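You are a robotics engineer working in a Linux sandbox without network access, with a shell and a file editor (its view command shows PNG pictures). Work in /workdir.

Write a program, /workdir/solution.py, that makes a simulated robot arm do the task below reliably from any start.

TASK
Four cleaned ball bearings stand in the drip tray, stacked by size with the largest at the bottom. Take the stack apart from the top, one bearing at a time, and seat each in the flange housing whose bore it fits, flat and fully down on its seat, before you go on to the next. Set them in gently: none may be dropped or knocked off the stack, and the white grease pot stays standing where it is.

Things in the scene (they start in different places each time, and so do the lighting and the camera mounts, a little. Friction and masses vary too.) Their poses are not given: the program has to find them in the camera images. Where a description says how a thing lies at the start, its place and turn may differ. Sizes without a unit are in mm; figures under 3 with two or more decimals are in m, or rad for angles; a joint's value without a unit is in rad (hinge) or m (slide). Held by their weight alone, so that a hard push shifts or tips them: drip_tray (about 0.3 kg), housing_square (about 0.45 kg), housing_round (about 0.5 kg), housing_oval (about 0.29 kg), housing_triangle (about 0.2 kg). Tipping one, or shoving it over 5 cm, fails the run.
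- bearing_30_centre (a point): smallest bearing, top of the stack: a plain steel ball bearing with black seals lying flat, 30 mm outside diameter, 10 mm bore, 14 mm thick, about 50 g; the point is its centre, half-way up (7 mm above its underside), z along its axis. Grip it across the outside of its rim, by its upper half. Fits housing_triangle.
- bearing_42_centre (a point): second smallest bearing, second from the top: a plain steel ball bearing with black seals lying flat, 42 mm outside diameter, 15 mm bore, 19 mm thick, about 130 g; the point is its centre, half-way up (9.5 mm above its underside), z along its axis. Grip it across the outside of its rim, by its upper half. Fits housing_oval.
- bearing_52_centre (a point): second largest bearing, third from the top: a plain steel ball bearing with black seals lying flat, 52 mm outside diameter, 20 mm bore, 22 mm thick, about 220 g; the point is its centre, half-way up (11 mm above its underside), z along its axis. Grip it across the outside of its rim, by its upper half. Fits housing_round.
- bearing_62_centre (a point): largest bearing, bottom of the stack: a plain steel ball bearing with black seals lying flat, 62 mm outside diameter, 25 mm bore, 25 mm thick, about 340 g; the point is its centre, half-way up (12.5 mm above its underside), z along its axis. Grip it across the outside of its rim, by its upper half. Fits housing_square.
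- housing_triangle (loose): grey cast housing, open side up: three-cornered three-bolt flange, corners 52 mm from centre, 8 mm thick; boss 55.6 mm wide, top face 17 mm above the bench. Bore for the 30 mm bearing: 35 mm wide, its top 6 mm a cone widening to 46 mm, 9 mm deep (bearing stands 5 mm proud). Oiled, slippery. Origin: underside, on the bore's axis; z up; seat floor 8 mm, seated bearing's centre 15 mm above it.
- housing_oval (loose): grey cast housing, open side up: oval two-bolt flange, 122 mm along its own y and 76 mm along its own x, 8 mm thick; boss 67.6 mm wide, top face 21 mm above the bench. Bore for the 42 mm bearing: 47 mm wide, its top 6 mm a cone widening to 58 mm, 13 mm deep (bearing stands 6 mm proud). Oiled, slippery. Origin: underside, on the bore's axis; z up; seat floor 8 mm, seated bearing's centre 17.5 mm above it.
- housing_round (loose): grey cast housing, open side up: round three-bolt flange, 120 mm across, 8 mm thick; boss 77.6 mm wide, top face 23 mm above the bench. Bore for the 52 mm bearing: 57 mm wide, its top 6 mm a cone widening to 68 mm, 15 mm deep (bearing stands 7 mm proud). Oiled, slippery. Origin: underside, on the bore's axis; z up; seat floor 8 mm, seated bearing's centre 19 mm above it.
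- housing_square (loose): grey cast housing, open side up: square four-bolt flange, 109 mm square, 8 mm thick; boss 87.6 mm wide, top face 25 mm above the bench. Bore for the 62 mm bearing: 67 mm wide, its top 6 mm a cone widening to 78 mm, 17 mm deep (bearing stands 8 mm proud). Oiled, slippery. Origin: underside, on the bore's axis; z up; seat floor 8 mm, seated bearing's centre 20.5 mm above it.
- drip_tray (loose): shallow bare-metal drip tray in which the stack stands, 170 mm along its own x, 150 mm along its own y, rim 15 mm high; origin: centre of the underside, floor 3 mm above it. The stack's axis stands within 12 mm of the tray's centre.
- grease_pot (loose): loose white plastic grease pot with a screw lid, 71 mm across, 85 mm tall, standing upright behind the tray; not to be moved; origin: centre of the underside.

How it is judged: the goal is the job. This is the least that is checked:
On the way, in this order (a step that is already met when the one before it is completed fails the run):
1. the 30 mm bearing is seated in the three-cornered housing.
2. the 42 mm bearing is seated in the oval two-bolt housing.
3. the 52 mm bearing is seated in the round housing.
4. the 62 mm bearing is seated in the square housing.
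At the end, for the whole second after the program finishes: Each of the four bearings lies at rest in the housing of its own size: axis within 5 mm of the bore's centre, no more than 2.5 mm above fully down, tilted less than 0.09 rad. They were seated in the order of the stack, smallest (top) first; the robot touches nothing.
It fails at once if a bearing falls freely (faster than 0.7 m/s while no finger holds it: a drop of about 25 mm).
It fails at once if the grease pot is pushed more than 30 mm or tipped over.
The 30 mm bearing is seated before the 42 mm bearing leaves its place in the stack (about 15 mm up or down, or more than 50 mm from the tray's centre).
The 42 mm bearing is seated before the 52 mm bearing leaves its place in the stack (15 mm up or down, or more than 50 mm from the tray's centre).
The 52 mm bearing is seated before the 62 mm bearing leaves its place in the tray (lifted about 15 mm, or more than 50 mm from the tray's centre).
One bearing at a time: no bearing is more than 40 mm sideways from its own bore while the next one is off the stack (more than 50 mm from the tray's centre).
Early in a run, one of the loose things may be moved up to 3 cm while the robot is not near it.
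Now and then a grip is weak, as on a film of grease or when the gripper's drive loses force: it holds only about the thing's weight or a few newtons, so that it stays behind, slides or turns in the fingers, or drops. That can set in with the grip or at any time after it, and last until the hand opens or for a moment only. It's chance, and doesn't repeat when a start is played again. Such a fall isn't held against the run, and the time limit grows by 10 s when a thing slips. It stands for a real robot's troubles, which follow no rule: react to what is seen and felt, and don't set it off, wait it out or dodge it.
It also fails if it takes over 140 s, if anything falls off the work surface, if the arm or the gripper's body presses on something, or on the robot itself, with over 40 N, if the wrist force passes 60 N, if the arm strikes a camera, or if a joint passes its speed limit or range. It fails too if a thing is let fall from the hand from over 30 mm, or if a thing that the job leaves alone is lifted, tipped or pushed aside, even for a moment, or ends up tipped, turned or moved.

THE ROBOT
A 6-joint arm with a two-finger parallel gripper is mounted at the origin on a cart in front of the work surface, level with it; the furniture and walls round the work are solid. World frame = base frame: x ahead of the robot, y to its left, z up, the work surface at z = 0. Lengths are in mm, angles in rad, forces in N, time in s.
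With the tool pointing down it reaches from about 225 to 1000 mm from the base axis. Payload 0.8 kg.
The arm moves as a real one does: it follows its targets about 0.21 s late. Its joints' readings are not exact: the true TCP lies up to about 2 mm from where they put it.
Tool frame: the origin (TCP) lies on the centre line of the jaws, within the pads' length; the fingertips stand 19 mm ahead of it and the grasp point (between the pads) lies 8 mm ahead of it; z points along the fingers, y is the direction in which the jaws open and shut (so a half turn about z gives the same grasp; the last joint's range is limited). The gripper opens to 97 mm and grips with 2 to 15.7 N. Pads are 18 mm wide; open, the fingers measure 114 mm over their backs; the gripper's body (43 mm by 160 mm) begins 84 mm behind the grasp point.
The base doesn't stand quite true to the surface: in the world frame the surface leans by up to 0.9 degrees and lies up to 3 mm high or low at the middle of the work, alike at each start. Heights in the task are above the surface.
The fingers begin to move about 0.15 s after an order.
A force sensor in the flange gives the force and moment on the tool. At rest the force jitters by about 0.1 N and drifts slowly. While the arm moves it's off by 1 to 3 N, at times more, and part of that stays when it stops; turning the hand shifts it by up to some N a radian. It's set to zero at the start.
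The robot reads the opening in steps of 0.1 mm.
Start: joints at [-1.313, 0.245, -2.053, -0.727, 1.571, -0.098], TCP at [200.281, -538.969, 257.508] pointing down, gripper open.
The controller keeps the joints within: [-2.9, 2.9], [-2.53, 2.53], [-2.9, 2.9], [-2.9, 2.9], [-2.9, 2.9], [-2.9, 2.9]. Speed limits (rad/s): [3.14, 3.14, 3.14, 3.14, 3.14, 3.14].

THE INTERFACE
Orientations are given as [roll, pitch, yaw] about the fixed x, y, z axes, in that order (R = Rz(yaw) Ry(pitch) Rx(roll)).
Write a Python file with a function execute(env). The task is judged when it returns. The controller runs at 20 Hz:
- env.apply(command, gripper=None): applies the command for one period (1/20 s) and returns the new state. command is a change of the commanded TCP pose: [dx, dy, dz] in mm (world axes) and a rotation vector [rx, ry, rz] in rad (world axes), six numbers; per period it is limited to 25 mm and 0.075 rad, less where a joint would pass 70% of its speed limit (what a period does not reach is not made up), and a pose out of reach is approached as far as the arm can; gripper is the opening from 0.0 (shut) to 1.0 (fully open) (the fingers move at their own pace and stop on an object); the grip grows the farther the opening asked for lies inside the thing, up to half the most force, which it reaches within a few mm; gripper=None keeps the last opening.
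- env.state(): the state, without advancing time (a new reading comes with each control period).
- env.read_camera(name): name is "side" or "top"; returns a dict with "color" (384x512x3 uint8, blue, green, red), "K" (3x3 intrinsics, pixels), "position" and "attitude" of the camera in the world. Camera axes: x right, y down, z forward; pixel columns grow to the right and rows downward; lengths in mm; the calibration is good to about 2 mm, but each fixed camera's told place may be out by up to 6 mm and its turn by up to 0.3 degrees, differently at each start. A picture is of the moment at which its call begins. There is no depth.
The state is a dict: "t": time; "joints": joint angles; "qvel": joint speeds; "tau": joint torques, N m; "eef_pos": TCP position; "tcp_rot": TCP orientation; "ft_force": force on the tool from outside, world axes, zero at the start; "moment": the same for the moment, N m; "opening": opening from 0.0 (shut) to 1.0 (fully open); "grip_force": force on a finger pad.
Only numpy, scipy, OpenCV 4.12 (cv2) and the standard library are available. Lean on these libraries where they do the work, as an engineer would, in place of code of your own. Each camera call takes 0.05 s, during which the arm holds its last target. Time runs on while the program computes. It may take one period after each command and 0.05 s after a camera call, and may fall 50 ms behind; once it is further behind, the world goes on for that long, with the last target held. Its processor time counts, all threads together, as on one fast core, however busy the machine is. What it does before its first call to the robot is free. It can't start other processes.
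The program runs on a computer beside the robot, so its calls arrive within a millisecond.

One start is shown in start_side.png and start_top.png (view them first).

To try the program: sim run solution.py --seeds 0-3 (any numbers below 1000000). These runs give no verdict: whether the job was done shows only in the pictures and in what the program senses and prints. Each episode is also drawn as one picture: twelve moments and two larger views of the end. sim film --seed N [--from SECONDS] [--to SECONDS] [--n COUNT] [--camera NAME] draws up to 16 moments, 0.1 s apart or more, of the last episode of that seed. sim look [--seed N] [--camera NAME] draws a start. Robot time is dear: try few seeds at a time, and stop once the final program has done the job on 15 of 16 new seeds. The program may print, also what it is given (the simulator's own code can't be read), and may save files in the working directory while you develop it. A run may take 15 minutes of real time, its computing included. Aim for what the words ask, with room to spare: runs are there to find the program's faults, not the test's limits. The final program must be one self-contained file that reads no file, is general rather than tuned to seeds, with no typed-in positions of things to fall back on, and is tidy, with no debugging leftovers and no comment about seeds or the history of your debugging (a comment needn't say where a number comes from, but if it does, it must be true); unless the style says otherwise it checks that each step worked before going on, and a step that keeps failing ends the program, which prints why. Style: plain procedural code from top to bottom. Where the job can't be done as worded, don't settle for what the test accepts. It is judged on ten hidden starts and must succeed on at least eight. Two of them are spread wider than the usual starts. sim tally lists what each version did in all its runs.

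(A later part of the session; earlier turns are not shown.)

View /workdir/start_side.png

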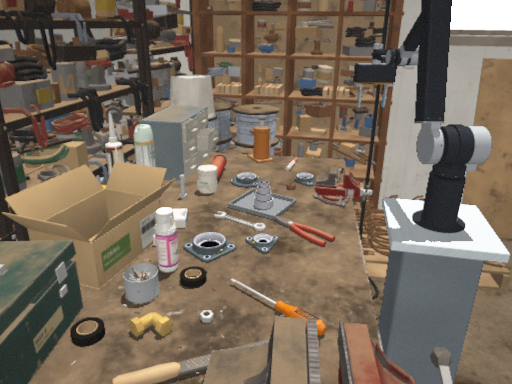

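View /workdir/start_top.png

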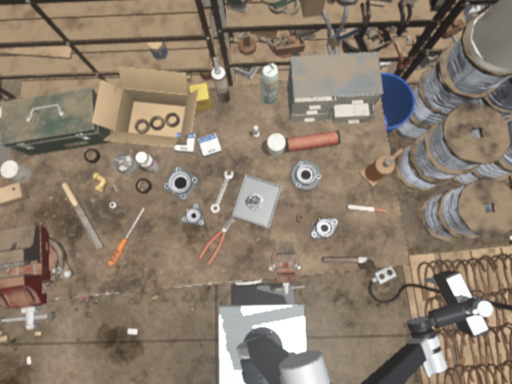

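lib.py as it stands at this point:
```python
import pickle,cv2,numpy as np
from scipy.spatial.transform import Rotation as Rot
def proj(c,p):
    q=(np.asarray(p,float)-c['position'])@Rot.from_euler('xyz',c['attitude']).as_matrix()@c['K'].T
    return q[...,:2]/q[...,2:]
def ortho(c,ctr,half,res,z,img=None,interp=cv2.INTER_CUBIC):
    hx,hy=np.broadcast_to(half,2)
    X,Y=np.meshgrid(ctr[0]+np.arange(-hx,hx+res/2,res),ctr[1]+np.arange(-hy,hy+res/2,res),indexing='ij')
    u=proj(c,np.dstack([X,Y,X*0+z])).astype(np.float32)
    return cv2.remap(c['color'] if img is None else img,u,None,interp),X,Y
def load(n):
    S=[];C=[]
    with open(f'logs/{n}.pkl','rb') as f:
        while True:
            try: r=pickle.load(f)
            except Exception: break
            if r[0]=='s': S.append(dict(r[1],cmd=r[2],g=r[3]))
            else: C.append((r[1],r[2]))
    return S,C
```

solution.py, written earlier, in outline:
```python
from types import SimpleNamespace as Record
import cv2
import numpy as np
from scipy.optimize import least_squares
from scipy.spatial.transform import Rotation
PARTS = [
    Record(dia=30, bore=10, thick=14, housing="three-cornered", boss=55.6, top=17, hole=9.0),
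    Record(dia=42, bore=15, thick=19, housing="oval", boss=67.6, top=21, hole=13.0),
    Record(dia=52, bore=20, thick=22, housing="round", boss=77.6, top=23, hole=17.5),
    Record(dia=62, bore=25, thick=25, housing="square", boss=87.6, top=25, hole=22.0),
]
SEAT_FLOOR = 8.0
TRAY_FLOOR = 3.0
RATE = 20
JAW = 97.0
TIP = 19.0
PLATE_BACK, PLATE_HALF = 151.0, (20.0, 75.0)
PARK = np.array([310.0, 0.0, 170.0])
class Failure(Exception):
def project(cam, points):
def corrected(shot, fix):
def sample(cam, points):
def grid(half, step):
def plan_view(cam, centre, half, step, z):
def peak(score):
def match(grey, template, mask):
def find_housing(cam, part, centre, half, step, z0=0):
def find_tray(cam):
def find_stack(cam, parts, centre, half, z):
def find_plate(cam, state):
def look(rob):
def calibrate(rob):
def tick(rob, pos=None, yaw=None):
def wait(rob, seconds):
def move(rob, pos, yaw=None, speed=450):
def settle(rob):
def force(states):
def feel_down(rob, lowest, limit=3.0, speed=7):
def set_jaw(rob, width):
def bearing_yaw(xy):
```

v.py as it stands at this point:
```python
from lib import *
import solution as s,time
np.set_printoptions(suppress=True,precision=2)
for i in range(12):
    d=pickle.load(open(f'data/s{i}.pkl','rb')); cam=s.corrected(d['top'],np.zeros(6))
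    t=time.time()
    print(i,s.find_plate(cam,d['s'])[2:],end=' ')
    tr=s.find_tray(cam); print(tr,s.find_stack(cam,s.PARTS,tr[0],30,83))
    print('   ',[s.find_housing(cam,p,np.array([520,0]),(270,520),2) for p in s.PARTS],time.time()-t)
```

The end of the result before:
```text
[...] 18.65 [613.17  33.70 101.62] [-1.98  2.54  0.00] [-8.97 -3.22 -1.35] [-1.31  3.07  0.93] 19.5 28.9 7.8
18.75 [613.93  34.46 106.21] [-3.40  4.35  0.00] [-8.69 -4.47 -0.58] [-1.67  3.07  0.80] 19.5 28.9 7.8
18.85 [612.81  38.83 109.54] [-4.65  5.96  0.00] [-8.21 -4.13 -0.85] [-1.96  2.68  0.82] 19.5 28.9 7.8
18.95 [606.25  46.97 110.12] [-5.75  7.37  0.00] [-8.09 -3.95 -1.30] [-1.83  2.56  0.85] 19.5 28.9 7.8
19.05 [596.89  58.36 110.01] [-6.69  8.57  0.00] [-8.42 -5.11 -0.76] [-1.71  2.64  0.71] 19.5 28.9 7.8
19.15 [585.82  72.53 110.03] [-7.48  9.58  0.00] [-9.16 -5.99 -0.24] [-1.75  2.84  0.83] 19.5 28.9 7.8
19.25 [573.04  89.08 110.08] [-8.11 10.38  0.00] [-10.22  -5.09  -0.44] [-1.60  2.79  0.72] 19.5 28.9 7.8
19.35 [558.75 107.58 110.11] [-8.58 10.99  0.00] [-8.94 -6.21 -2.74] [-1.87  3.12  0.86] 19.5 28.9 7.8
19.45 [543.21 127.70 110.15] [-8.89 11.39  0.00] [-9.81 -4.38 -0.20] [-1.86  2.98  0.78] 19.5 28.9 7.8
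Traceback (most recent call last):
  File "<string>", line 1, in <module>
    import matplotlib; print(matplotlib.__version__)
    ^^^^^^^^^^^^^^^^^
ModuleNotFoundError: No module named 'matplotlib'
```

```bash
cd /workdir; cat > v.py <<'E'
from lib import *
import solution as s
rows=[]
for n,st,H in((0,(616,33),[(355.5,367),(544.5,274),(563,-157),(447,-321.5)]),(1,(585,36),[(553.5,-200.5),(541,375.5),(365.5,358.5),(448.5,-280.5)])):
    S,C=load(n)
    parks=[c for q,c in C if abs(q['eef_pos'][0]-310)<5][2:]
    print(len(parks))
    r=[]
    for c,z in zip(parks,(83,69,50,28)): r.append(ortho(c,st,50,.4,z)[0])
    for h,z in zip(H,(22,27,30,33)): r.append(ortho(parks[-1],h,50,.4,z)[0])
    rows.append(np.hstack(r))
    full=[c for q,c in C if abs(q['eef_pos'][0]-st[0])<8]
    rows.append(np.hstack([cv2.resize(c['color'][100:300,130:380],(502,400)) for c in full]))
cv2.imwrite('pics/z.png',np.vstack(rows))
E
python3 v.py
```

View /workdir/pics/z.png

```text
5
5
```

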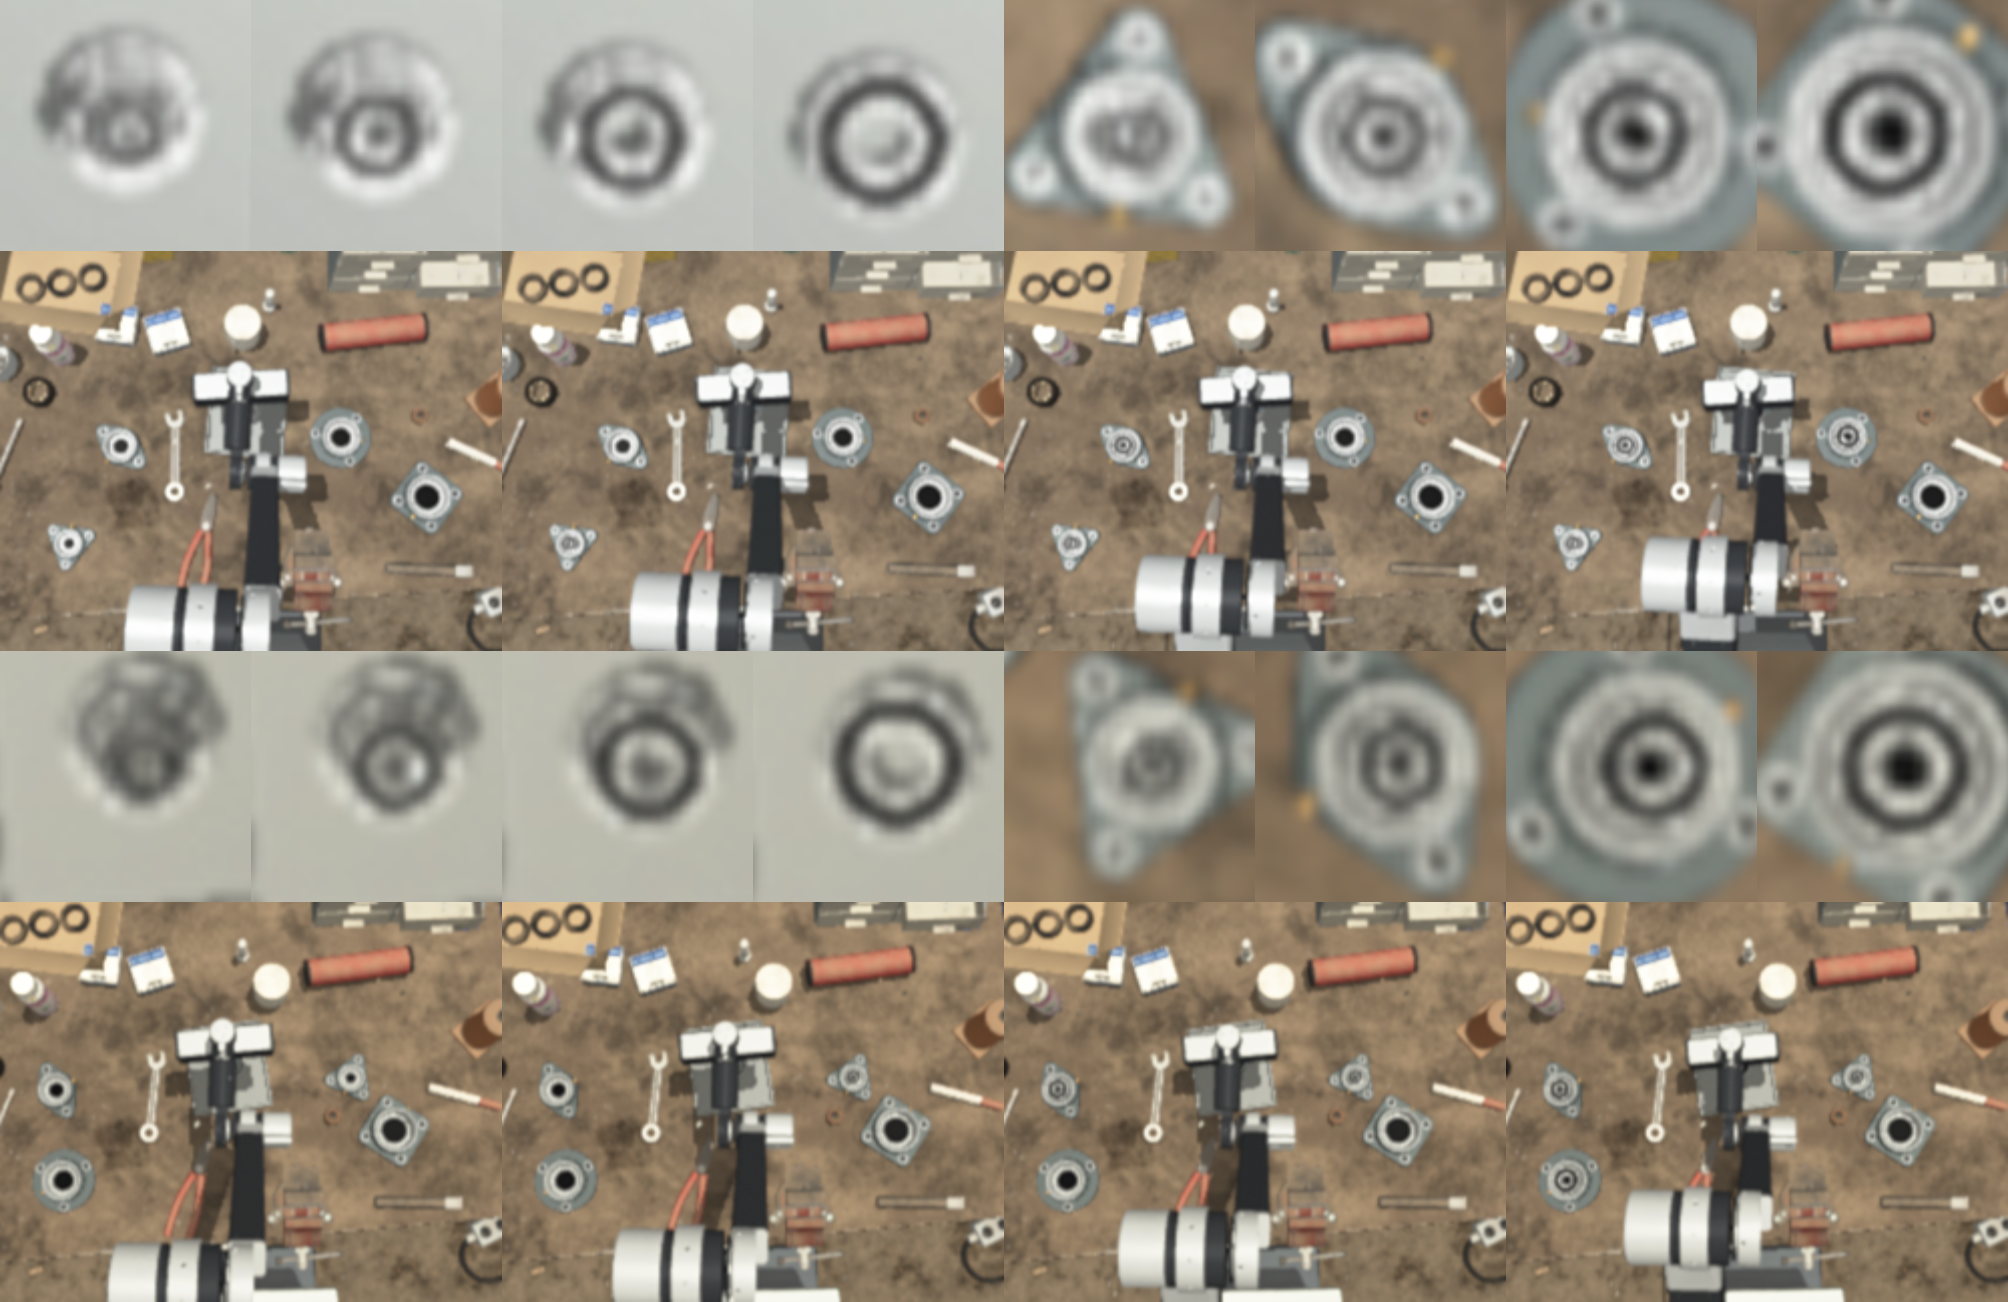

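```bash
cd /workdir; cp solution.py v1.py; cat > solution.py <<'E'
"""Take a stack of four ball bearings apart and seat each in its flange housing.

The top camera is first calibrated against the hand's own top plate. Each bearing is
then found in the picture, centred between the fingers, carried low to its housing and
lowered by feel. One that slips is looked for and picked up where it has come to lie.
Lengths are in mm; `z` is a world height and `height` one above the bench.
"""
from types import SimpleNamespace as Record

import cv2
import numpy as np
from scipy.optimize import least_squares, linear_sum_assignment
from scipy.spatial.transform import Rotation

# From the top of the stack down. `hole` is the radius of the dark middle of the seat.
PARTS = [
    Record(dia=30, bore=10, thick=14, shape="three-cornered", boss=55.6, boss_top=17, hole=9.0),
    Record(dia=42, bore=15, thick=19, shape="oval", boss=67.6, boss_top=21, hole=13.0),
    Record(dia=52, bore=20, thick=22, shape="round", boss=77.6, boss_top=23, hole=17.5),
    Record(dia=62, bore=25, thick=25, shape="square", boss=87.6, boss_top=25, hole=22.0),
]
SEAT_FLOOR, TRAY_FLOOR = 8.0, 3.0
POT_RADIUS, POT_HEIGHT = 35.5, 85.0
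CARRY_HEIGHT = 45.0                     # of a bearing's underside: clears a filled housing
BENCH_LEAN = np.array([-0.0070, 0.0066])  # measured by touch; alike at each start
AREA_MIDDLE, AREA_HALF = np.array([530.0, 0.0]), np.array([270.0, 560.0])

RATE = 20
JAW_OPEN = 97.0
TIP = 19.0                              # fingertips ahead of the TCP
PLATE_BACK, PLATE_HALF = 151.0, (20.5, 75.25)   # the bright top plate of the gripper's body
CALIBRATION_POSES = [(470, -300, 150), (470, 280, 150)]
PARK = (310, 0, 170)                    # here the arm hides nothing from the top camera
ATTEMPTS = 6


class Failure(Exception):
    """The job cannot go on."""


class Mishap(Exception):
    """This attempt at a bearing went wrong; look again and retry."""


# ---------------------------------------------------------------- pictures

def corrected(shot, fix):
    """A picture with the camera's pose corrected by `fix` (shift, rotation vector)."""
    rot = Rotation.from_rotvec(fix[3:]) * Rotation.from_euler("xyz", shot["attitude"])
    return Record(K=shot["K"], pos=shot["position"] + fix[:3], rot=rot.as_matrix(), image=shot["color"])


def project(cam, points):
    q = (points - cam.pos) @ cam.rot @ cam.K.T
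    return q[..., :2] / q[..., 2:]


def along_ray(cam, xy, z, new_z):
    """Where the line of sight through (xy, z) passes the level new_z."""
    return cam.pos[:2] + (xy - cam.pos[:2]) * (cam.pos[2] - new_z) / (cam.pos[2] - z)


def sample(cam, points):
    pixels = project(cam, points).astype(np.float32)
    return cv2.remap(cam.image, pixels, None, cv2.INTER_CUBIC).astype(np.float32)


def grid(half, step):
    nx, ny = (np.broadcast_to(half, 2) / step).astype(int)
    return np.moveaxis(np.mgrid[-nx:nx + 1, -ny:ny + 1], 0, -1) * float(step)


def length(vectors):
    return np.linalg.norm(vectors, axis=-1)


def plan_view(cam, centre, half, step, z):
    """The picture resampled on the level z, and the world xy of each of its pixels."""
    xy = grid(half, step) + centre
    return sample(cam, np.dstack([xy, np.full(xy.shape[:2], z)])), xy


def blueness(view):
    return view[..., 0] / (view[..., 2] + 1)


def mean_over(image, mask):
    return cv2.filter2D(image.astype(np.float32), -1, (mask / mask.sum()).astype(np.float32))


def match(view, template, mask, step):
    """Correlation with the template, blurred as the camera blurs; faint patterns score low."""
    grey = view.mean(2) - view.mean()
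    template = cv2.GaussianBlur(template.astype(np.float32), (0, 0), 2.8 / step)
    template = (template - template[mask].mean()) / template[mask].std()
    variance = np.maximum(mean_over(grey ** 2, mask) - mean_over(grey, mask) ** 2, 0)
    return cv2.filter2D(grey, -1, template * mask / mask.sum()) / np.sqrt(variance + 15 ** 2)


def best(score, xy, centre, half):
    """Place and value of the highest score within `half` of the centre."""
    score = np.where((abs(xy - centre) <= half).all(2), score, -np.inf)
    return xy.reshape(-1, 2)[score.argmax()], score.max()


# ---------------------------------------------------------------- finding things

def bench_z(scene, xy):
    return scene.level + BENCH_LEAN @ (xy - AREA_MIDDLE)


def stack_height(n):
    return TRAY_FLOOR + sum(part.thick for part in PARTS[n:])


def housing_scores(cam, part, centre, half, step, z):
    """An empty housing shows as a dark hole in a bright, colourless boss."""
    view, xy = plan_view(cam, centre, half + part.boss / 2, step, z)
    r = length(grid(part.boss / 2, step))
    mask = r < part.boss / 2 - 5
    brown = mean_over(blueness(view) < 0.8, mask & (r > part.hole + 3))
    return match(view, np.clip((r - part.hole) / step + 0.5, 0, 1), mask, step) - brown / 2, xy


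def find_housings(cam):
    """The four bores, each given to the size that suits it best."""
    maps = [housing_scores(cam, part, AREA_MIDDLE, AREA_HALF, 2, SEAT_FLOOR) for part in PARTS]
    places = []
    for score, xy in maps:
        for place in places:
            score = np.where(length(xy - place) < 60, -1, score)
        places.append(best(score, xy, AREA_MIDDLE, AREA_HALF)[0])
    table = np.array([[best(score, xy, place, 6)[1] for place in places] for score, xy in maps])
    rows, columns = linear_sum_assignment(table, maximize=True)
    print("housings", np.round(places), table.round(2))
    for n, column in zip(rows, columns):
        if table[n, column] < 0.65:
            raise Failure(f"the {PARTS[n].shape} housing is not to be seen")
    return [places[column] for column in columns]


def track_housing(cam, scene, n):
    """Bring the place of an empty housing up to date; says whether it was seen."""
    z = bench_z(scene, scene.seats[n]) + SEAT_FLOOR
    xy = scene.seats[n]
    for half, step in ((44, 2), (3, 0.5)):
        xy, score = best(*housing_scores(cam, PARTS[n], xy, half, step, z), xy, half)
    print("  housing", xy, round(score, 2))
    if score > 0.75:
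        scene.seats[n] = xy
    return score > 0.75


def find_tray(cam):
    """The tray is a patch of bare metal with the brown bench all round it."""
    view, xy = plan_view(cam, AREA_MIDDLE, AREA_HALF + 150, 4, TRAY_FLOOR)
    bare = (blueness(view) > 1.2 * np.median(blueness(view))) & (view.mean(2) > 70)
    r = length(grid(150, 4))
    score = mean_over(bare, r < 85) - mean_over(bare, (r > 120) & (r < 150))
    place, score = best(score, xy, AREA_MIDDLE, AREA_HALF)
    if score < 0.55:
        raise Failure("the drip tray is not to be seen")
    return place


def find_pot(cam, tray):
    """The grease pot's lid is a white disc behind the tray."""
    centre = tray + (210, 0)
    view, xy = plan_view(cam, centre, (170, 300), 2, POT_HEIGHT)
    r = length(grid(POT_RADIUS + 10, 2))
    return best(match(view, r < POT_RADIUS, r < POT_RADIUS + 10, 2), xy, centre, (125, 250))[0]


def bearing_scores(cam, parts, centre, half, step, z):
    """Match with a drawing of `parts` piled up, the upper face of the first being at z."""
    radius = parts[0].dia / 2 + (12 if len(parts) > 1 else 0)
    offsets = grid(radius + 6, step)
    drawing = np.full(offsets.shape[:2], 190.0)
    depth = sum(part.thick for part in parts)
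    for part in reversed(parts):
        for d in np.linspace(depth, depth - part.thick, 6):
            r = length(along_ray(cam, centre + offsets, z, z - d) - centre)
            drawing[r < part.dia / 2] = 150
        across = (2 * r - part.bore) / (part.dia - part.bore)
        drawing[(across > 0) & (across < 1)] = 250
        drawing[(across > 0.3) & (across < 0.76)] = 40
        depth -= part.thick
    view, xy = plan_view(cam, centre, half + radius + 6, step, z)
    return match(view, drawing, length(offsets) < radius, step), xy


def find_on_stack(cam, scene, n):
    """The bearing on top of the stack, as a record of its axis and its upper face."""
    xy = find_tray(cam)
    z = bench_z(scene, xy) + stack_height(n)
    xy, score = best(*bearing_scores(cam, PARTS[n:], xy, 32, 1, z), xy, 32)
    print("  stack", xy, round(score, 2))
    if score < 0.4:
        raise Failure(f"the {PARTS[n].dia} mm bearing is not to be seen on the stack")
    if n > 0:       # the smallest is too faint to be placed by its own rings alone
        xy, score = best(*bearing_scores(cam, PARTS[n:n + 1], xy, 5, 0.5, z), xy, 5)
        print("  ring", xy, round(score, 2))
    scene.stack = xy
    return Record(xy=xy, z=z, stray=False)


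def find_stray(before, cam, scene, n, last_held, ruled_out):
    """A bearing that has left the hand: a ring where the picture has turned darker or greyer."""
    part = PARTS[n]
    z = bench_z(scene, last_held) + TRAY_FLOOR + part.thick
    ring, xy = bearing_scores(cam, [part], last_held, 380, 2, z)
    old, new = (sample(c, np.dstack([xy, np.full(ring.shape, z)])) for c in (before, cam))
    arrived = np.maximum((old - new).mean(2) / 25, (blueness(new) - blueness(old)) / 0.12)
    score = ring + mean_over(np.clip(2 * arrived - 1, 0, 1), length(grid(part.dia / 2, 2)) < part.dia / 2)
    score += 0.4 * np.exp(-(length(xy - last_held) / 60) ** 2)
    for place in ruled_out:
        score[length(xy - place) < 15] = 0
    xy, score = best(score, xy, AREA_MIDDLE, AREA_HALF + 40)
    print("  stray", xy, round(score, 2))
    if score < 0.7:
        raise Failure(f"the {part.dia} mm bearing is lost from sight")
    xy, _ = best(*bearing_scores(cam, [part], xy, 2, 0.5, z), xy, 2)
    stack_z = bench_z(scene, scene.stack) + stack_height(n)
    on_stack = along_ray(cam, xy, z, stack_z)
    if n + 1 < len(PARTS) and length(on_stack - scene.stack) < PARTS[n + 1].dia / 2 + 3:
        return Record(xy=on_stack, z=stack_z, stray=False)
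    return Record(xy=xy, z=z, stray=True)


def free_yaws(before, spot, part):
    """Hand turns for the centring pinch, if there is room for it, and for the grip."""
    square = np.arctan2(spot.xy[1], spot.xy[0])
    if not spot.stray:
        return [square + np.pi / 2, square]
    view, xy = plan_view(before, spot.xy, part.dia / 2 + 25, 2, spot.z - part.thick / 2)
    edges = length(np.dstack(np.gradient(view.mean(2), 2)))
    turns = np.radians(np.arange(-90, 90, 15))
    clutter = []
    for yaw in square + turns:
        finger = (part.dia / 2 + 10) * np.array([-np.sin(yaw), np.cos(yaw)])
        clutter.append(max(edges[length(xy - spot.xy - side * finger) < 11].mean() for side in (-1, 1)))
    grip = np.argmin(clutter + 0.3 * abs(turns))
    pinch = (grip + len(turns) // 2) % len(turns)
    print("  clutter", np.round(clutter, 1))
    return list(square + turns[[pinch, grip] if clutter[pinch] < 1.5 else [grip]])


def seen_in_housing(cam, scene, n):
    part, seat = PARTS[n], scene.seats[n]
    z = bench_z(scene, seat) + SEAT_FLOOR + part.thick
    xy, score = best(*bearing_scores(cam, [part], seat, 10, 0.5, z), seat, 10)
    print("  seen", xy - seat, round(score, 2))
    return score > 0.35 and length(xy - seat) < 5


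def find_plate(cam, state):
    """The middle of the hand's top plate as the joints put it, and its pixel (None if unclear)."""
    step = 0.5
    axes = Rotation.from_euler("xyz", state["tcp_rot"]).as_matrix().T
    told = state["eef_pos"] - PLATE_BACK * axes[2]
    offsets = grid((50, 105), step)
    slopes = np.gradient(cv2.GaussianBlur(sample(cam, told + offsets @ axes[:2])[..., 0], (0, 0), 2))
    outline = grid(np.add(PLATE_HALF, 1), step)
    unhidden = abs(abs(outline[..., 1]) - 60) < 10, abs(outline[..., 0]) < 14
    edges = [-side * mean_over(slopes[axis], unhidden[axis] & (abs(outline[..., axis] - side * half) <= step / 2))
             for axis, half in enumerate(PLATE_HALF) for side in (-1, 1)]
    rough, _ = best(np.sqrt(np.maximum(edges, 0)).sum(0), offsets, 0, 22)
    found = np.array([best(edge, offsets, rough, reach)[0][k // 2]
                      for k, (edge, reach) in enumerate(zip(edges, [(4, 0), (4, 0), (0, 4), (0, 4)]))]).reshape(2, 2)
    print("  plate", told.round(), np.diff(found).ravel(), found.mean(1))
    if abs(np.diff(found)).max() > 3:
        return told, None
    return told, project(cam, told + found.mean(1) @ axes[:2])


# ---------------------------------------------------------------- moving and feeling

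def tick(rob, pos=None, yaw=None):
    """One control period, towards the pose given; notices a bearing leaving the fingers."""
    pos = rob.pos if pos is None else np.array(pos, float)
    yaw = rob.yaw if yaw is None else yaw
    state = rob.env.apply(np.r_[pos - rob.pos, 0, 0, yaw - rob.yaw], rob.jaw / JAW_OPEN)
    rob.pos, rob.yaw = pos, yaw
    if rob.holding and state["opening"] * JAW_OPEN < rob.holding - 5:
        rob.holding = None
        rob.last_held = state["eef_pos"][:2].copy()
        raise Mishap("it slipped from the fingers")
    return state


def wait(rob, seconds):
    return [tick(rob) for _ in range(round(seconds * RATE))]


def move(rob, xy, z, yaw=None, speed=450):
    """A smooth straight move with the tool pointing down."""
    start, start_yaw = rob.pos, rob.yaw
    shift = np.r_[xy, z] - start
    turn = 0 if yaw is None else yaw - start_yaw
    seconds = max(1.5 * length(shift) / speed, 1.1 * abs(turn), np.sqrt(length(shift) / 250), 0.1)
    for u in np.linspace(0, 1, int(np.ceil(seconds * RATE)) + 1)[1:]:
        u = u * u * (3 - 2 * u)
        tick(rob, start + u * shift, start_yaw + u * turn)


def facing(xy):
    """The hand's turn that puts its long side square to the arm."""
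    return np.arctan2(xy[1], xy[0])


def set_jaw(rob, width):
    seconds = 0.3 + abs(rob.env.state()["opening"] * JAW_OPEN - width) / 140
    rob.jaw = width
    wait(rob, seconds)


def force(states):
    return np.mean([state["ft_force"] for state in states], axis=0)


def force_zero(rob):
    """Let the arm come to rest; what the sensor then reads counts as no force."""
    return force(wait(rob, 0.65)[-4:])


def feel_down(rob, zero, lowest, speed=7.0, slow_below=-np.inf):
    """Lower the TCP until something bears. Returns its z and the force, or None at `lowest`."""
    lingered = 0
    while lingered < 5:
        step = (5.0 if rob.pos[2] < slow_below else speed) / RATE
        state = tick(rob, np.r_[rob.pos[:2], max(rob.pos[2] - step, lowest)])
        lingered += rob.pos[2] <= lowest
        if (state["ft_force"] - zero)[2] > 2.5:
            z = state["eef_pos"][2]
            push = force([tick(rob, np.r_[rob.pos[:2], z + 0.3]) for _ in range(2)]) - zero
            if push[2] > 2.5:
                return Record(z=z, push=push)
    return None


def look(rob):
    return corrected(rob.env.read_camera("top"), rob.fix)


def calibrate(rob):
    """Sight the resting hand and refit the camera's pose to all sightings so far."""
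    shot = rob.env.read_camera("top")
    point, pixel = find_plate(corrected(shot, rob.fix), rob.env.state())
    if pixel is None:
        return
    rob.sightings.append((point, pixel))
    points, pixels = map(np.array, zip(*rob.sightings))
    spread = np.array([4, 4, 4, 0.003, 0.003, 0.003])

    def misfit(fix):
        return np.r_[(project(corrected(shot, fix * spread), points) - pixels).ravel() / 0.25, fix]

    rob.fix = spread * least_squares(misfit, np.zeros(6)).x


def park_and_look(rob):
    move(rob, rob.pos[:2], rob.pos[2] + 8, speed=30)
    move(rob, rob.pos[:2], max(rob.pos[2], POT_HEIGHT + TIP + 30))
    rob.jaw = 12
    move(rob, PARK[:2], PARK[2], 0)
    wait(rob, 0.5)
    return look(rob)


# ---------------------------------------------------------------- the steps of the job

def survey(rob):
    """Calibrate the camera on the way to the parking pose and find everything from there."""
    for pose in CALIBRATION_POSES + [PARK]:
        move(rob, pose[:2], pose[2], facing(pose))
        state = wait(rob, 0.7)[-1]
        rob.pos = state["eef_pos"].copy()
        calibrate(rob)
    if len(rob.sightings) < 2:
        raise Failure("the top camera does not show the hand clearly enough to be calibrated")
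    cam = look(rob)
    return cam, Record(seats=find_housings(cam), stack=None, level=1.0, level_known=False)


def touch(rob, xy, jaw, highest, lowest):
    """The z at which the fingertips meet something at xy, or None."""
    move(rob, xy, highest + TIP)
    set_jaw(rob, jaw) if jaw != rob.jaw else None
    contact = feel_down(rob, force_zero(rob), lowest + TIP)
    move(rob, xy, rob.pos[2] + 5, speed=30)
    wait(rob, 0.15)
    return contact and contact.z - TIP


def measure_top(rob, cam, scene, n, spot):
    """Find the bearing's upper face by touch, and correct its place for the parallax."""
    part = PARTS[n]
    bench = bench_z(scene, spot.xy)
    if spot.stray:
        highest, lowest = bench + CARRY_HEIGHT + part.thick - 6, bench + part.thick - 4
    else:
        highest, lowest = spot.z + 8, spot.z - 7
    z = touch(rob, spot.xy, rob.jaw, highest, lowest)
    print("  top", z and z - bench)
    if z is None:
        raise Mishap("the fingertips met nothing where it was seen")
    if not spot.stray and not scene.level_known:
        scene.level += z - spot.z
        scene.level_known = True
    spot.xy, spot.z = along_ray(cam, spot.xy, spot.z, z), z


def feels_seated(rob, scene, n, spot):
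    """Compare the touched face of a bearing in its housing with the top of the boss."""
    part = PARTS[n]
    if length(spot.xy - scene.seats[n]) > 6:
        return False
    proud = SEAT_FLOOR + part.thick - part.boss_top
    boss_z = touch(rob, spot.xy, part.dia + 15, spot.z + 4, spot.z - proud - 1.3)
    print("  proud", boss_z and spot.z - boss_z)
    return boss_z is not None and spot.z - boss_z > proud - 2


def close_on(rob, part, squeeze):
    """Close the fingers slowly on the rim and check that they have the right bearing."""
    for rob.jaw in np.arange(rob.jaw, part.dia - squeeze, -1.5):
        tick(rob)
    state = wait(rob, 0.3)[-1]
    width = state["opening"] * JAW_OPEN
    print("  grip", round(width, 1), round(state["grip_force"], 1))
    if not part.dia - 3 < width < part.dia + 4:
        set_jaw(rob, width + 14)
        raise Mishap(f"the fingers closed to {width:.0f} mm")


def pick(rob, scene, n, spot, yaws):
    """Grip the bearing no deeper than it will stand proud. Returns its underside's depth below the TCP."""
    part = PARTS[n]
    depth = SEAT_FLOOR + part.thick - part.boss_top - 0.5
    move(rob, spot.xy, spot.z + TIP + 4)
    if rob.jaw != part.dia + 20:
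        set_jaw(rob, part.dia + 20)
    if feel_down(rob, force_zero(rob), spot.z + TIP - depth, speed=14):
        raise Mishap("a finger came down on something")
    for yaw in yaws[1:]:
        close_on(rob, part, 5)
        set_jaw(rob, part.dia + 14)
        move(rob, spot.xy, rob.pos[2], yaw)
        wait(rob, 0.25)
    track_housing(look(rob), scene, n)
    close_on(rob, part, 12)
    rob.holding = part.dia
    return TIP - depth + part.thick


def distance_to_path(point, start, end):
    return length(np.linspace(start, end, 100) - point).min()


def carry(rob, scene, n, goal, hang, goal_height=CARRY_HEIGHT):
    """Take the held bearing to above the goal, no higher than the things on the way demand."""
    start = rob.pos[:2]
    bench = max(bench_z(scene, start), bench_z(scene, goal))
    leave, arrive = max(rob.pos[2] - hang + 14 - bench, CARRY_HEIGHT), goal_height
    if distance_to_path(scene.stack, start, goal) < 90 and length(start - scene.stack) > 10:
        leave = arrive = max(leave, arrive, stack_height(n + 1) + 14)
    if distance_to_path(scene.pot, start, goal) < POT_RADIUS + 65:
        leave = arrive = max(leave, POT_HEIGHT + 14)
    move(rob, start, rob.pos[2] + 4, speed=15)
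    move(rob, start, bench + leave + hang, speed=150)
    wait(rob, 0.1)
    move(rob, goal, bench + arrive + hang, facing(goal), speed=300)


def lower_into_bore(rob, scene, n, hang):
    """Lower the bearing, giving way to the cone. Returns how far above its seat it came to bear."""
    part, seat = PARTS[n], scene.seats[n]
    seated_z = bench_z(scene, seat) + SEAT_FLOOR + hang
    move(rob, seat, seated_z + part.boss_top - SEAT_FLOOR + 7, speed=150)
    zero = force_zero(rob)
    for _ in range(8):
        contact = feel_down(rob, zero, seated_z - 6, speed=10, slow_below=seated_z + 2)
        if contact is None:
            return np.inf
        gap, sideways = contact.z - seated_z, contact.push[:2]
        print("  contact", rob.pos[:2].round(1), round(gap, 2), contact.push.round(1))
        if gap < 1.5 or length(sideways) < 0.4 * contact.push[2]:
            break
        move(rob, rob.pos[:2] + 1.5 * sideways / length(sideways), rob.pos[2])
        wait(rob, 0.25)
    return gap


def place(rob, scene, n, hang):
    """Set the held bearing in its housing and let go. Says whether it was felt to be fully down."""
    part = PARTS[n]
    for _ in range(3):
        carry(rob, scene, n, scene.seats[n], hang)
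        gap = lower_into_bore(rob, scene, n, hang)
        if gap < part.boss_top - SEAT_FLOOR - 2:
            break
        print(f"The {part.dia} mm bearing missed its bore; looking for the housing again.")
        carry(rob, scene, n, scene.stack, hang, max(CARRY_HEIGHT, stack_height(n + 1) + 14))
        wait(rob, 0.4)
        track_housing(look(rob), scene, n)
    else:
        raise Failure(f"the {part.dia} mm bearing will not go into the {part.shape} housing")
    wait(rob, 0.15)
    rob.holding, rob.last_held = None, rob.pos[:2]
    set_jaw(rob, part.dia + 8)
    return abs(gap) < 1.5


def seat_bearing(rob, cam, scene, n):
    """Move bearing n from the stack to its seat. Returns the picture that shows it there."""
    part = PARTS[n]
    spot = find_on_stack(cam, scene, n)
    scene.pot = find_pot(cam, scene.stack)
    print("  pot", scene.pot)
    track_housing(cam, scene, n)
    before, ruled_out = cam, []
    for attempt in range(ATTEMPTS):
        by_touch = attempt > 0 or not scene.level_known
        yaws = free_yaws(before, spot, part)
        rob.last_held, gripped, down = spot.xy, False, False
        try:
            rob.jaw = 0.4 * part.dia if by_touch else part.dia + 20
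            move(rob, spot.xy, POT_HEIGHT + TIP + 25, yaws[0])
            if by_touch:
                measure_top(rob, cam, scene, n, spot)
                down = feels_seated(rob, scene, n, spot)
            if not down:
                hang = pick(rob, scene, n, spot, yaws)
                gripped = True
                down = place(rob, scene, n, hang)
        except Mishap as mishap:
            print(f"The {part.dia} mm bearing, at {rob.env.state()['t']:.1f} s: {mishap}.")
        cam = park_and_look(rob)
        if down and seen_in_housing(cam, scene, n):
            return cam
        track_housing(cam, scene, n)
        if gripped or spot.stray:
            spot = find_stray(before, cam, scene, n, rob.last_held, ruled_out)
        else:
            spot = find_on_stack(cam, scene, n)
    raise Failure(f"the {part.dia} mm bearing is not seated after {ATTEMPTS} attempts")


def execute(env):
    cv2.setNumThreads(1)
    state = env.state()
    rob = Record(env=env, pos=state["eef_pos"].copy(), yaw=state["tcp_rot"][2], jaw=12,
                 holding=None, last_held=None, fix=np.zeros(6), sightings=[])
    try:
        calibrate(rob)
        cam, scene = survey(rob)
        for n, part in enumerate(PARTS):
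            cam = seat_bearing(rob, cam, scene, n)
            print(f"The {part.dia} mm bearing is seated in the {part.shape} housing ({env.state()['t']:.0f} s).")
    except Failure as failure:
        print(f"Stopped: {failure}.")
E
cat > v.py <<'E'
from lib import *
import solution as s,time
np.set_printoptions(suppress=True,precision=2,linewidth=200)
for i in range(12):
    d=pickle.load(open(f'data/s{i}.pkl','rb')); cam=s.corrected(d['top'],np.zeros(6))
    t=time.time()
    s.find_plate(cam,d['s'])
    sc=s.Record(seats=s.find_housings(cam),level=1.)
    s.find_on_stack(cam,sc,0); pot=s.find_pot(cam,sc.stack); print(' pot',pot-sc.stack,min(s.distance_to_path(pot,sc.stack,h) for h in sc.seats),time.time()-t)
E
python3 v.py | tr -d '\n' | sed 's/  plate/\n/g; s/  */ /g'
```

```text

 [ 200. -539. 408.] [-1. 0.] [ 1. -2.]housings [[ 360. 370.] [ 540. 262.] [ 568. -156.] [ 450. -322.]] [[ 0.91 0.8 0.52 0.36] [ 0.51 0.91 0.79 0.52] [-0.03 0.69 0.96 0.79] [-0.37 0.24 0.82 0.95]] stack [620. 35.] 0.79 pot [158. 2.] 158.01265772082945 0.3551340103149414
 [ 200. -539. 408.] [-1. -1.] [-8. -0.5]housings [[ 558. -174.] [ 536. 384.] [ 360. 366.] [ 446. -272.]] [[ 0.92 0.82 0.51 0.34] [ 0.55 0.94 0.78 0.51] [ 0.01 0.71 0.94 0.77] [-0.33 0.24 0.81 0.92]] stack [582. 45.] 0.84 pot [144. -86.] 152.51375466730235 0.29859471321105957
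 [ 200. -539. 408.] [-0.5 0. ] [ 1.75 -3.5 ]housings [[ 632. -250.] [ 610. 374.] [ 438. -224.] [ 472. 324.]] [[ 0.91 0.8 0.53 0.35] [ 0.61 0.82 0.78 0.5 ] [ 0.14 0.64 0.93 0.75] [-0.18 0.36 0.81 0.86]] stack [630. 89.] 0.76 pot [144. -72.] 143.5757863565982 0.29950785636901855
 [ 200. -539. 408.] [0. 0.5] [7. 1.25]housings [[ 564. 396.] [ 514. -386.] [ 370. 262.] [ 618. -286.]] [[ 0.9 0.8 0.48 0.34] [ 0.53 0.9 0.76 0.51] [-0.01 0.65 0.91 0.78] [-0.26 0.19 0.72 0.93]] stack [527. -98.] 0.83 pot [194. 60.] 188.97818366854673 0.311063289642334
 [ 200. -539. 408.] [ 0. -0.5] [-6.5 3.25]housings [[ 424. -202.] [ 378. 238.] [ 580. 358.] [ 586. -284.]] [[ 0.93 0.82 0.52 0.35] [ 0.5 0.93 0.8 0.53] [-0.04 0.67 0.94 0.81] [-0.36 0.17 0.76 0.95]] stack [516. -20.] 0.84 pot [214. 28.] 206.32742183115136 0.27976489067077637
 [ 200. -539. 408.] [ 0. -0.5] [-2.5 -0.25]housings [[ 680. -212.] [ 450. 292.] [ 570. 334.] [ 480. -270.]] [[ 0.91 0.83 0.54 0.35] [ 0.51 0.92 0.81 0.53] [-0.02 0.66 0.94 0.8 ] [-0.33 0.15 0.74 0.93]] stack [570. -18.] 0.81 pot [178. 48.] 178.0088775702694 0.29608774185180664
 [ 200. -539. 408.] [-0.5 0. ] [4.75 0. ]housings [[ 440. -190.] [ 628. 266.] [ 464. 216.] [ 596. -270.]] [[ 0.89 0.81 0.49 0.34] [ 0.47 0.9 0.77 0.5 ] [-0.1 0.64 0.93 0.77] [-0.4 0.21 0.77 0.92]] stack [663. -97.] 0.83 pot [ 92. 152.] 106.17003013298493 0.27286267280578613
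 [ 200. -539. 408.] [-0.5 -1.5] [ 1.25 -2.25]housings [[ 556. -168.] [ 414. 382.] [ 570. 206.] [ 438. -422.]] [[ 0.9 0.8 0.49 0.34] [ 0.51 0.91 0.78 0.51] [-0.03 0.67 0.92 0.78] [-0.36 0.19 0.74 0.92]] stack [655. -1.] 0.83 pot [ 142. -108.] 175.7149478086006 0.279325008392334
 [ 200. -539. 408.] [0. 0.5] [3. 1.75]housings [[ 532. 304.] [ 520. -406.] [ 414. -278.] [ 614. 186.]] [[ 0.94 0.85 0.53 0.36] [ 0.53 0.93 0.81 0.54] [-0.05 0.66 0.96 0.81] [-0.35 0.16 0.78 0.95]] stack [638. -92.] 0.81 pot [110. 142.] 121.8067854025591 0.2747344970703125
 [ 200. -539. 408.] [0. 0.] [ 0. -7.]housings [[ 438. -220.] [ 610. 362.] [ 534. -322.] [ 322. 398.]] [[ 0.91 0.83 0.52 0.34] [ 0.57 0.91 0.8 0.51] [ 0. 0.66 0.93 0.78] [-0.34 0.22 0.73 0.93]] stack [588. 22.] 0.83 pot [168. -56.] 174.65559562742624 0.2961552143096924
 [ 200. -539. 408.] [ 0. -0.5] [-2. -1.75]housings [[ 458. -278.] [ 522. -180.] [ 614. 360.] [ 410. 280.]] [[ 0.92 0.8 0.47 0.33] [ 0.54 0.92 0.77 0.49] [-0.01 0.69 0.95 0.76] [-0.34 0.15 0.82 0.94]] stack [563. 27.] 0.77 pot [178. 26.] 172.01984317595742 0.304410457611084
 [ 200. -539. 408.] [-1.5 -0.5] [-0.75 5.75]housings [[ 518. 210.] [ 518. -342.] [ 476. 388.] [ 420. -234.]] [[ 0.88 0.82 0.52 0.37] [ 0.57 0.91 0.75 0.53] [ 0.13 0.71 0.89 0.77] [-0.3 0.33 0.82 0.92]] stack [512. -48.] 0.77 pot [204. 62.] 202.50610756130956 0.2751491069793701
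```

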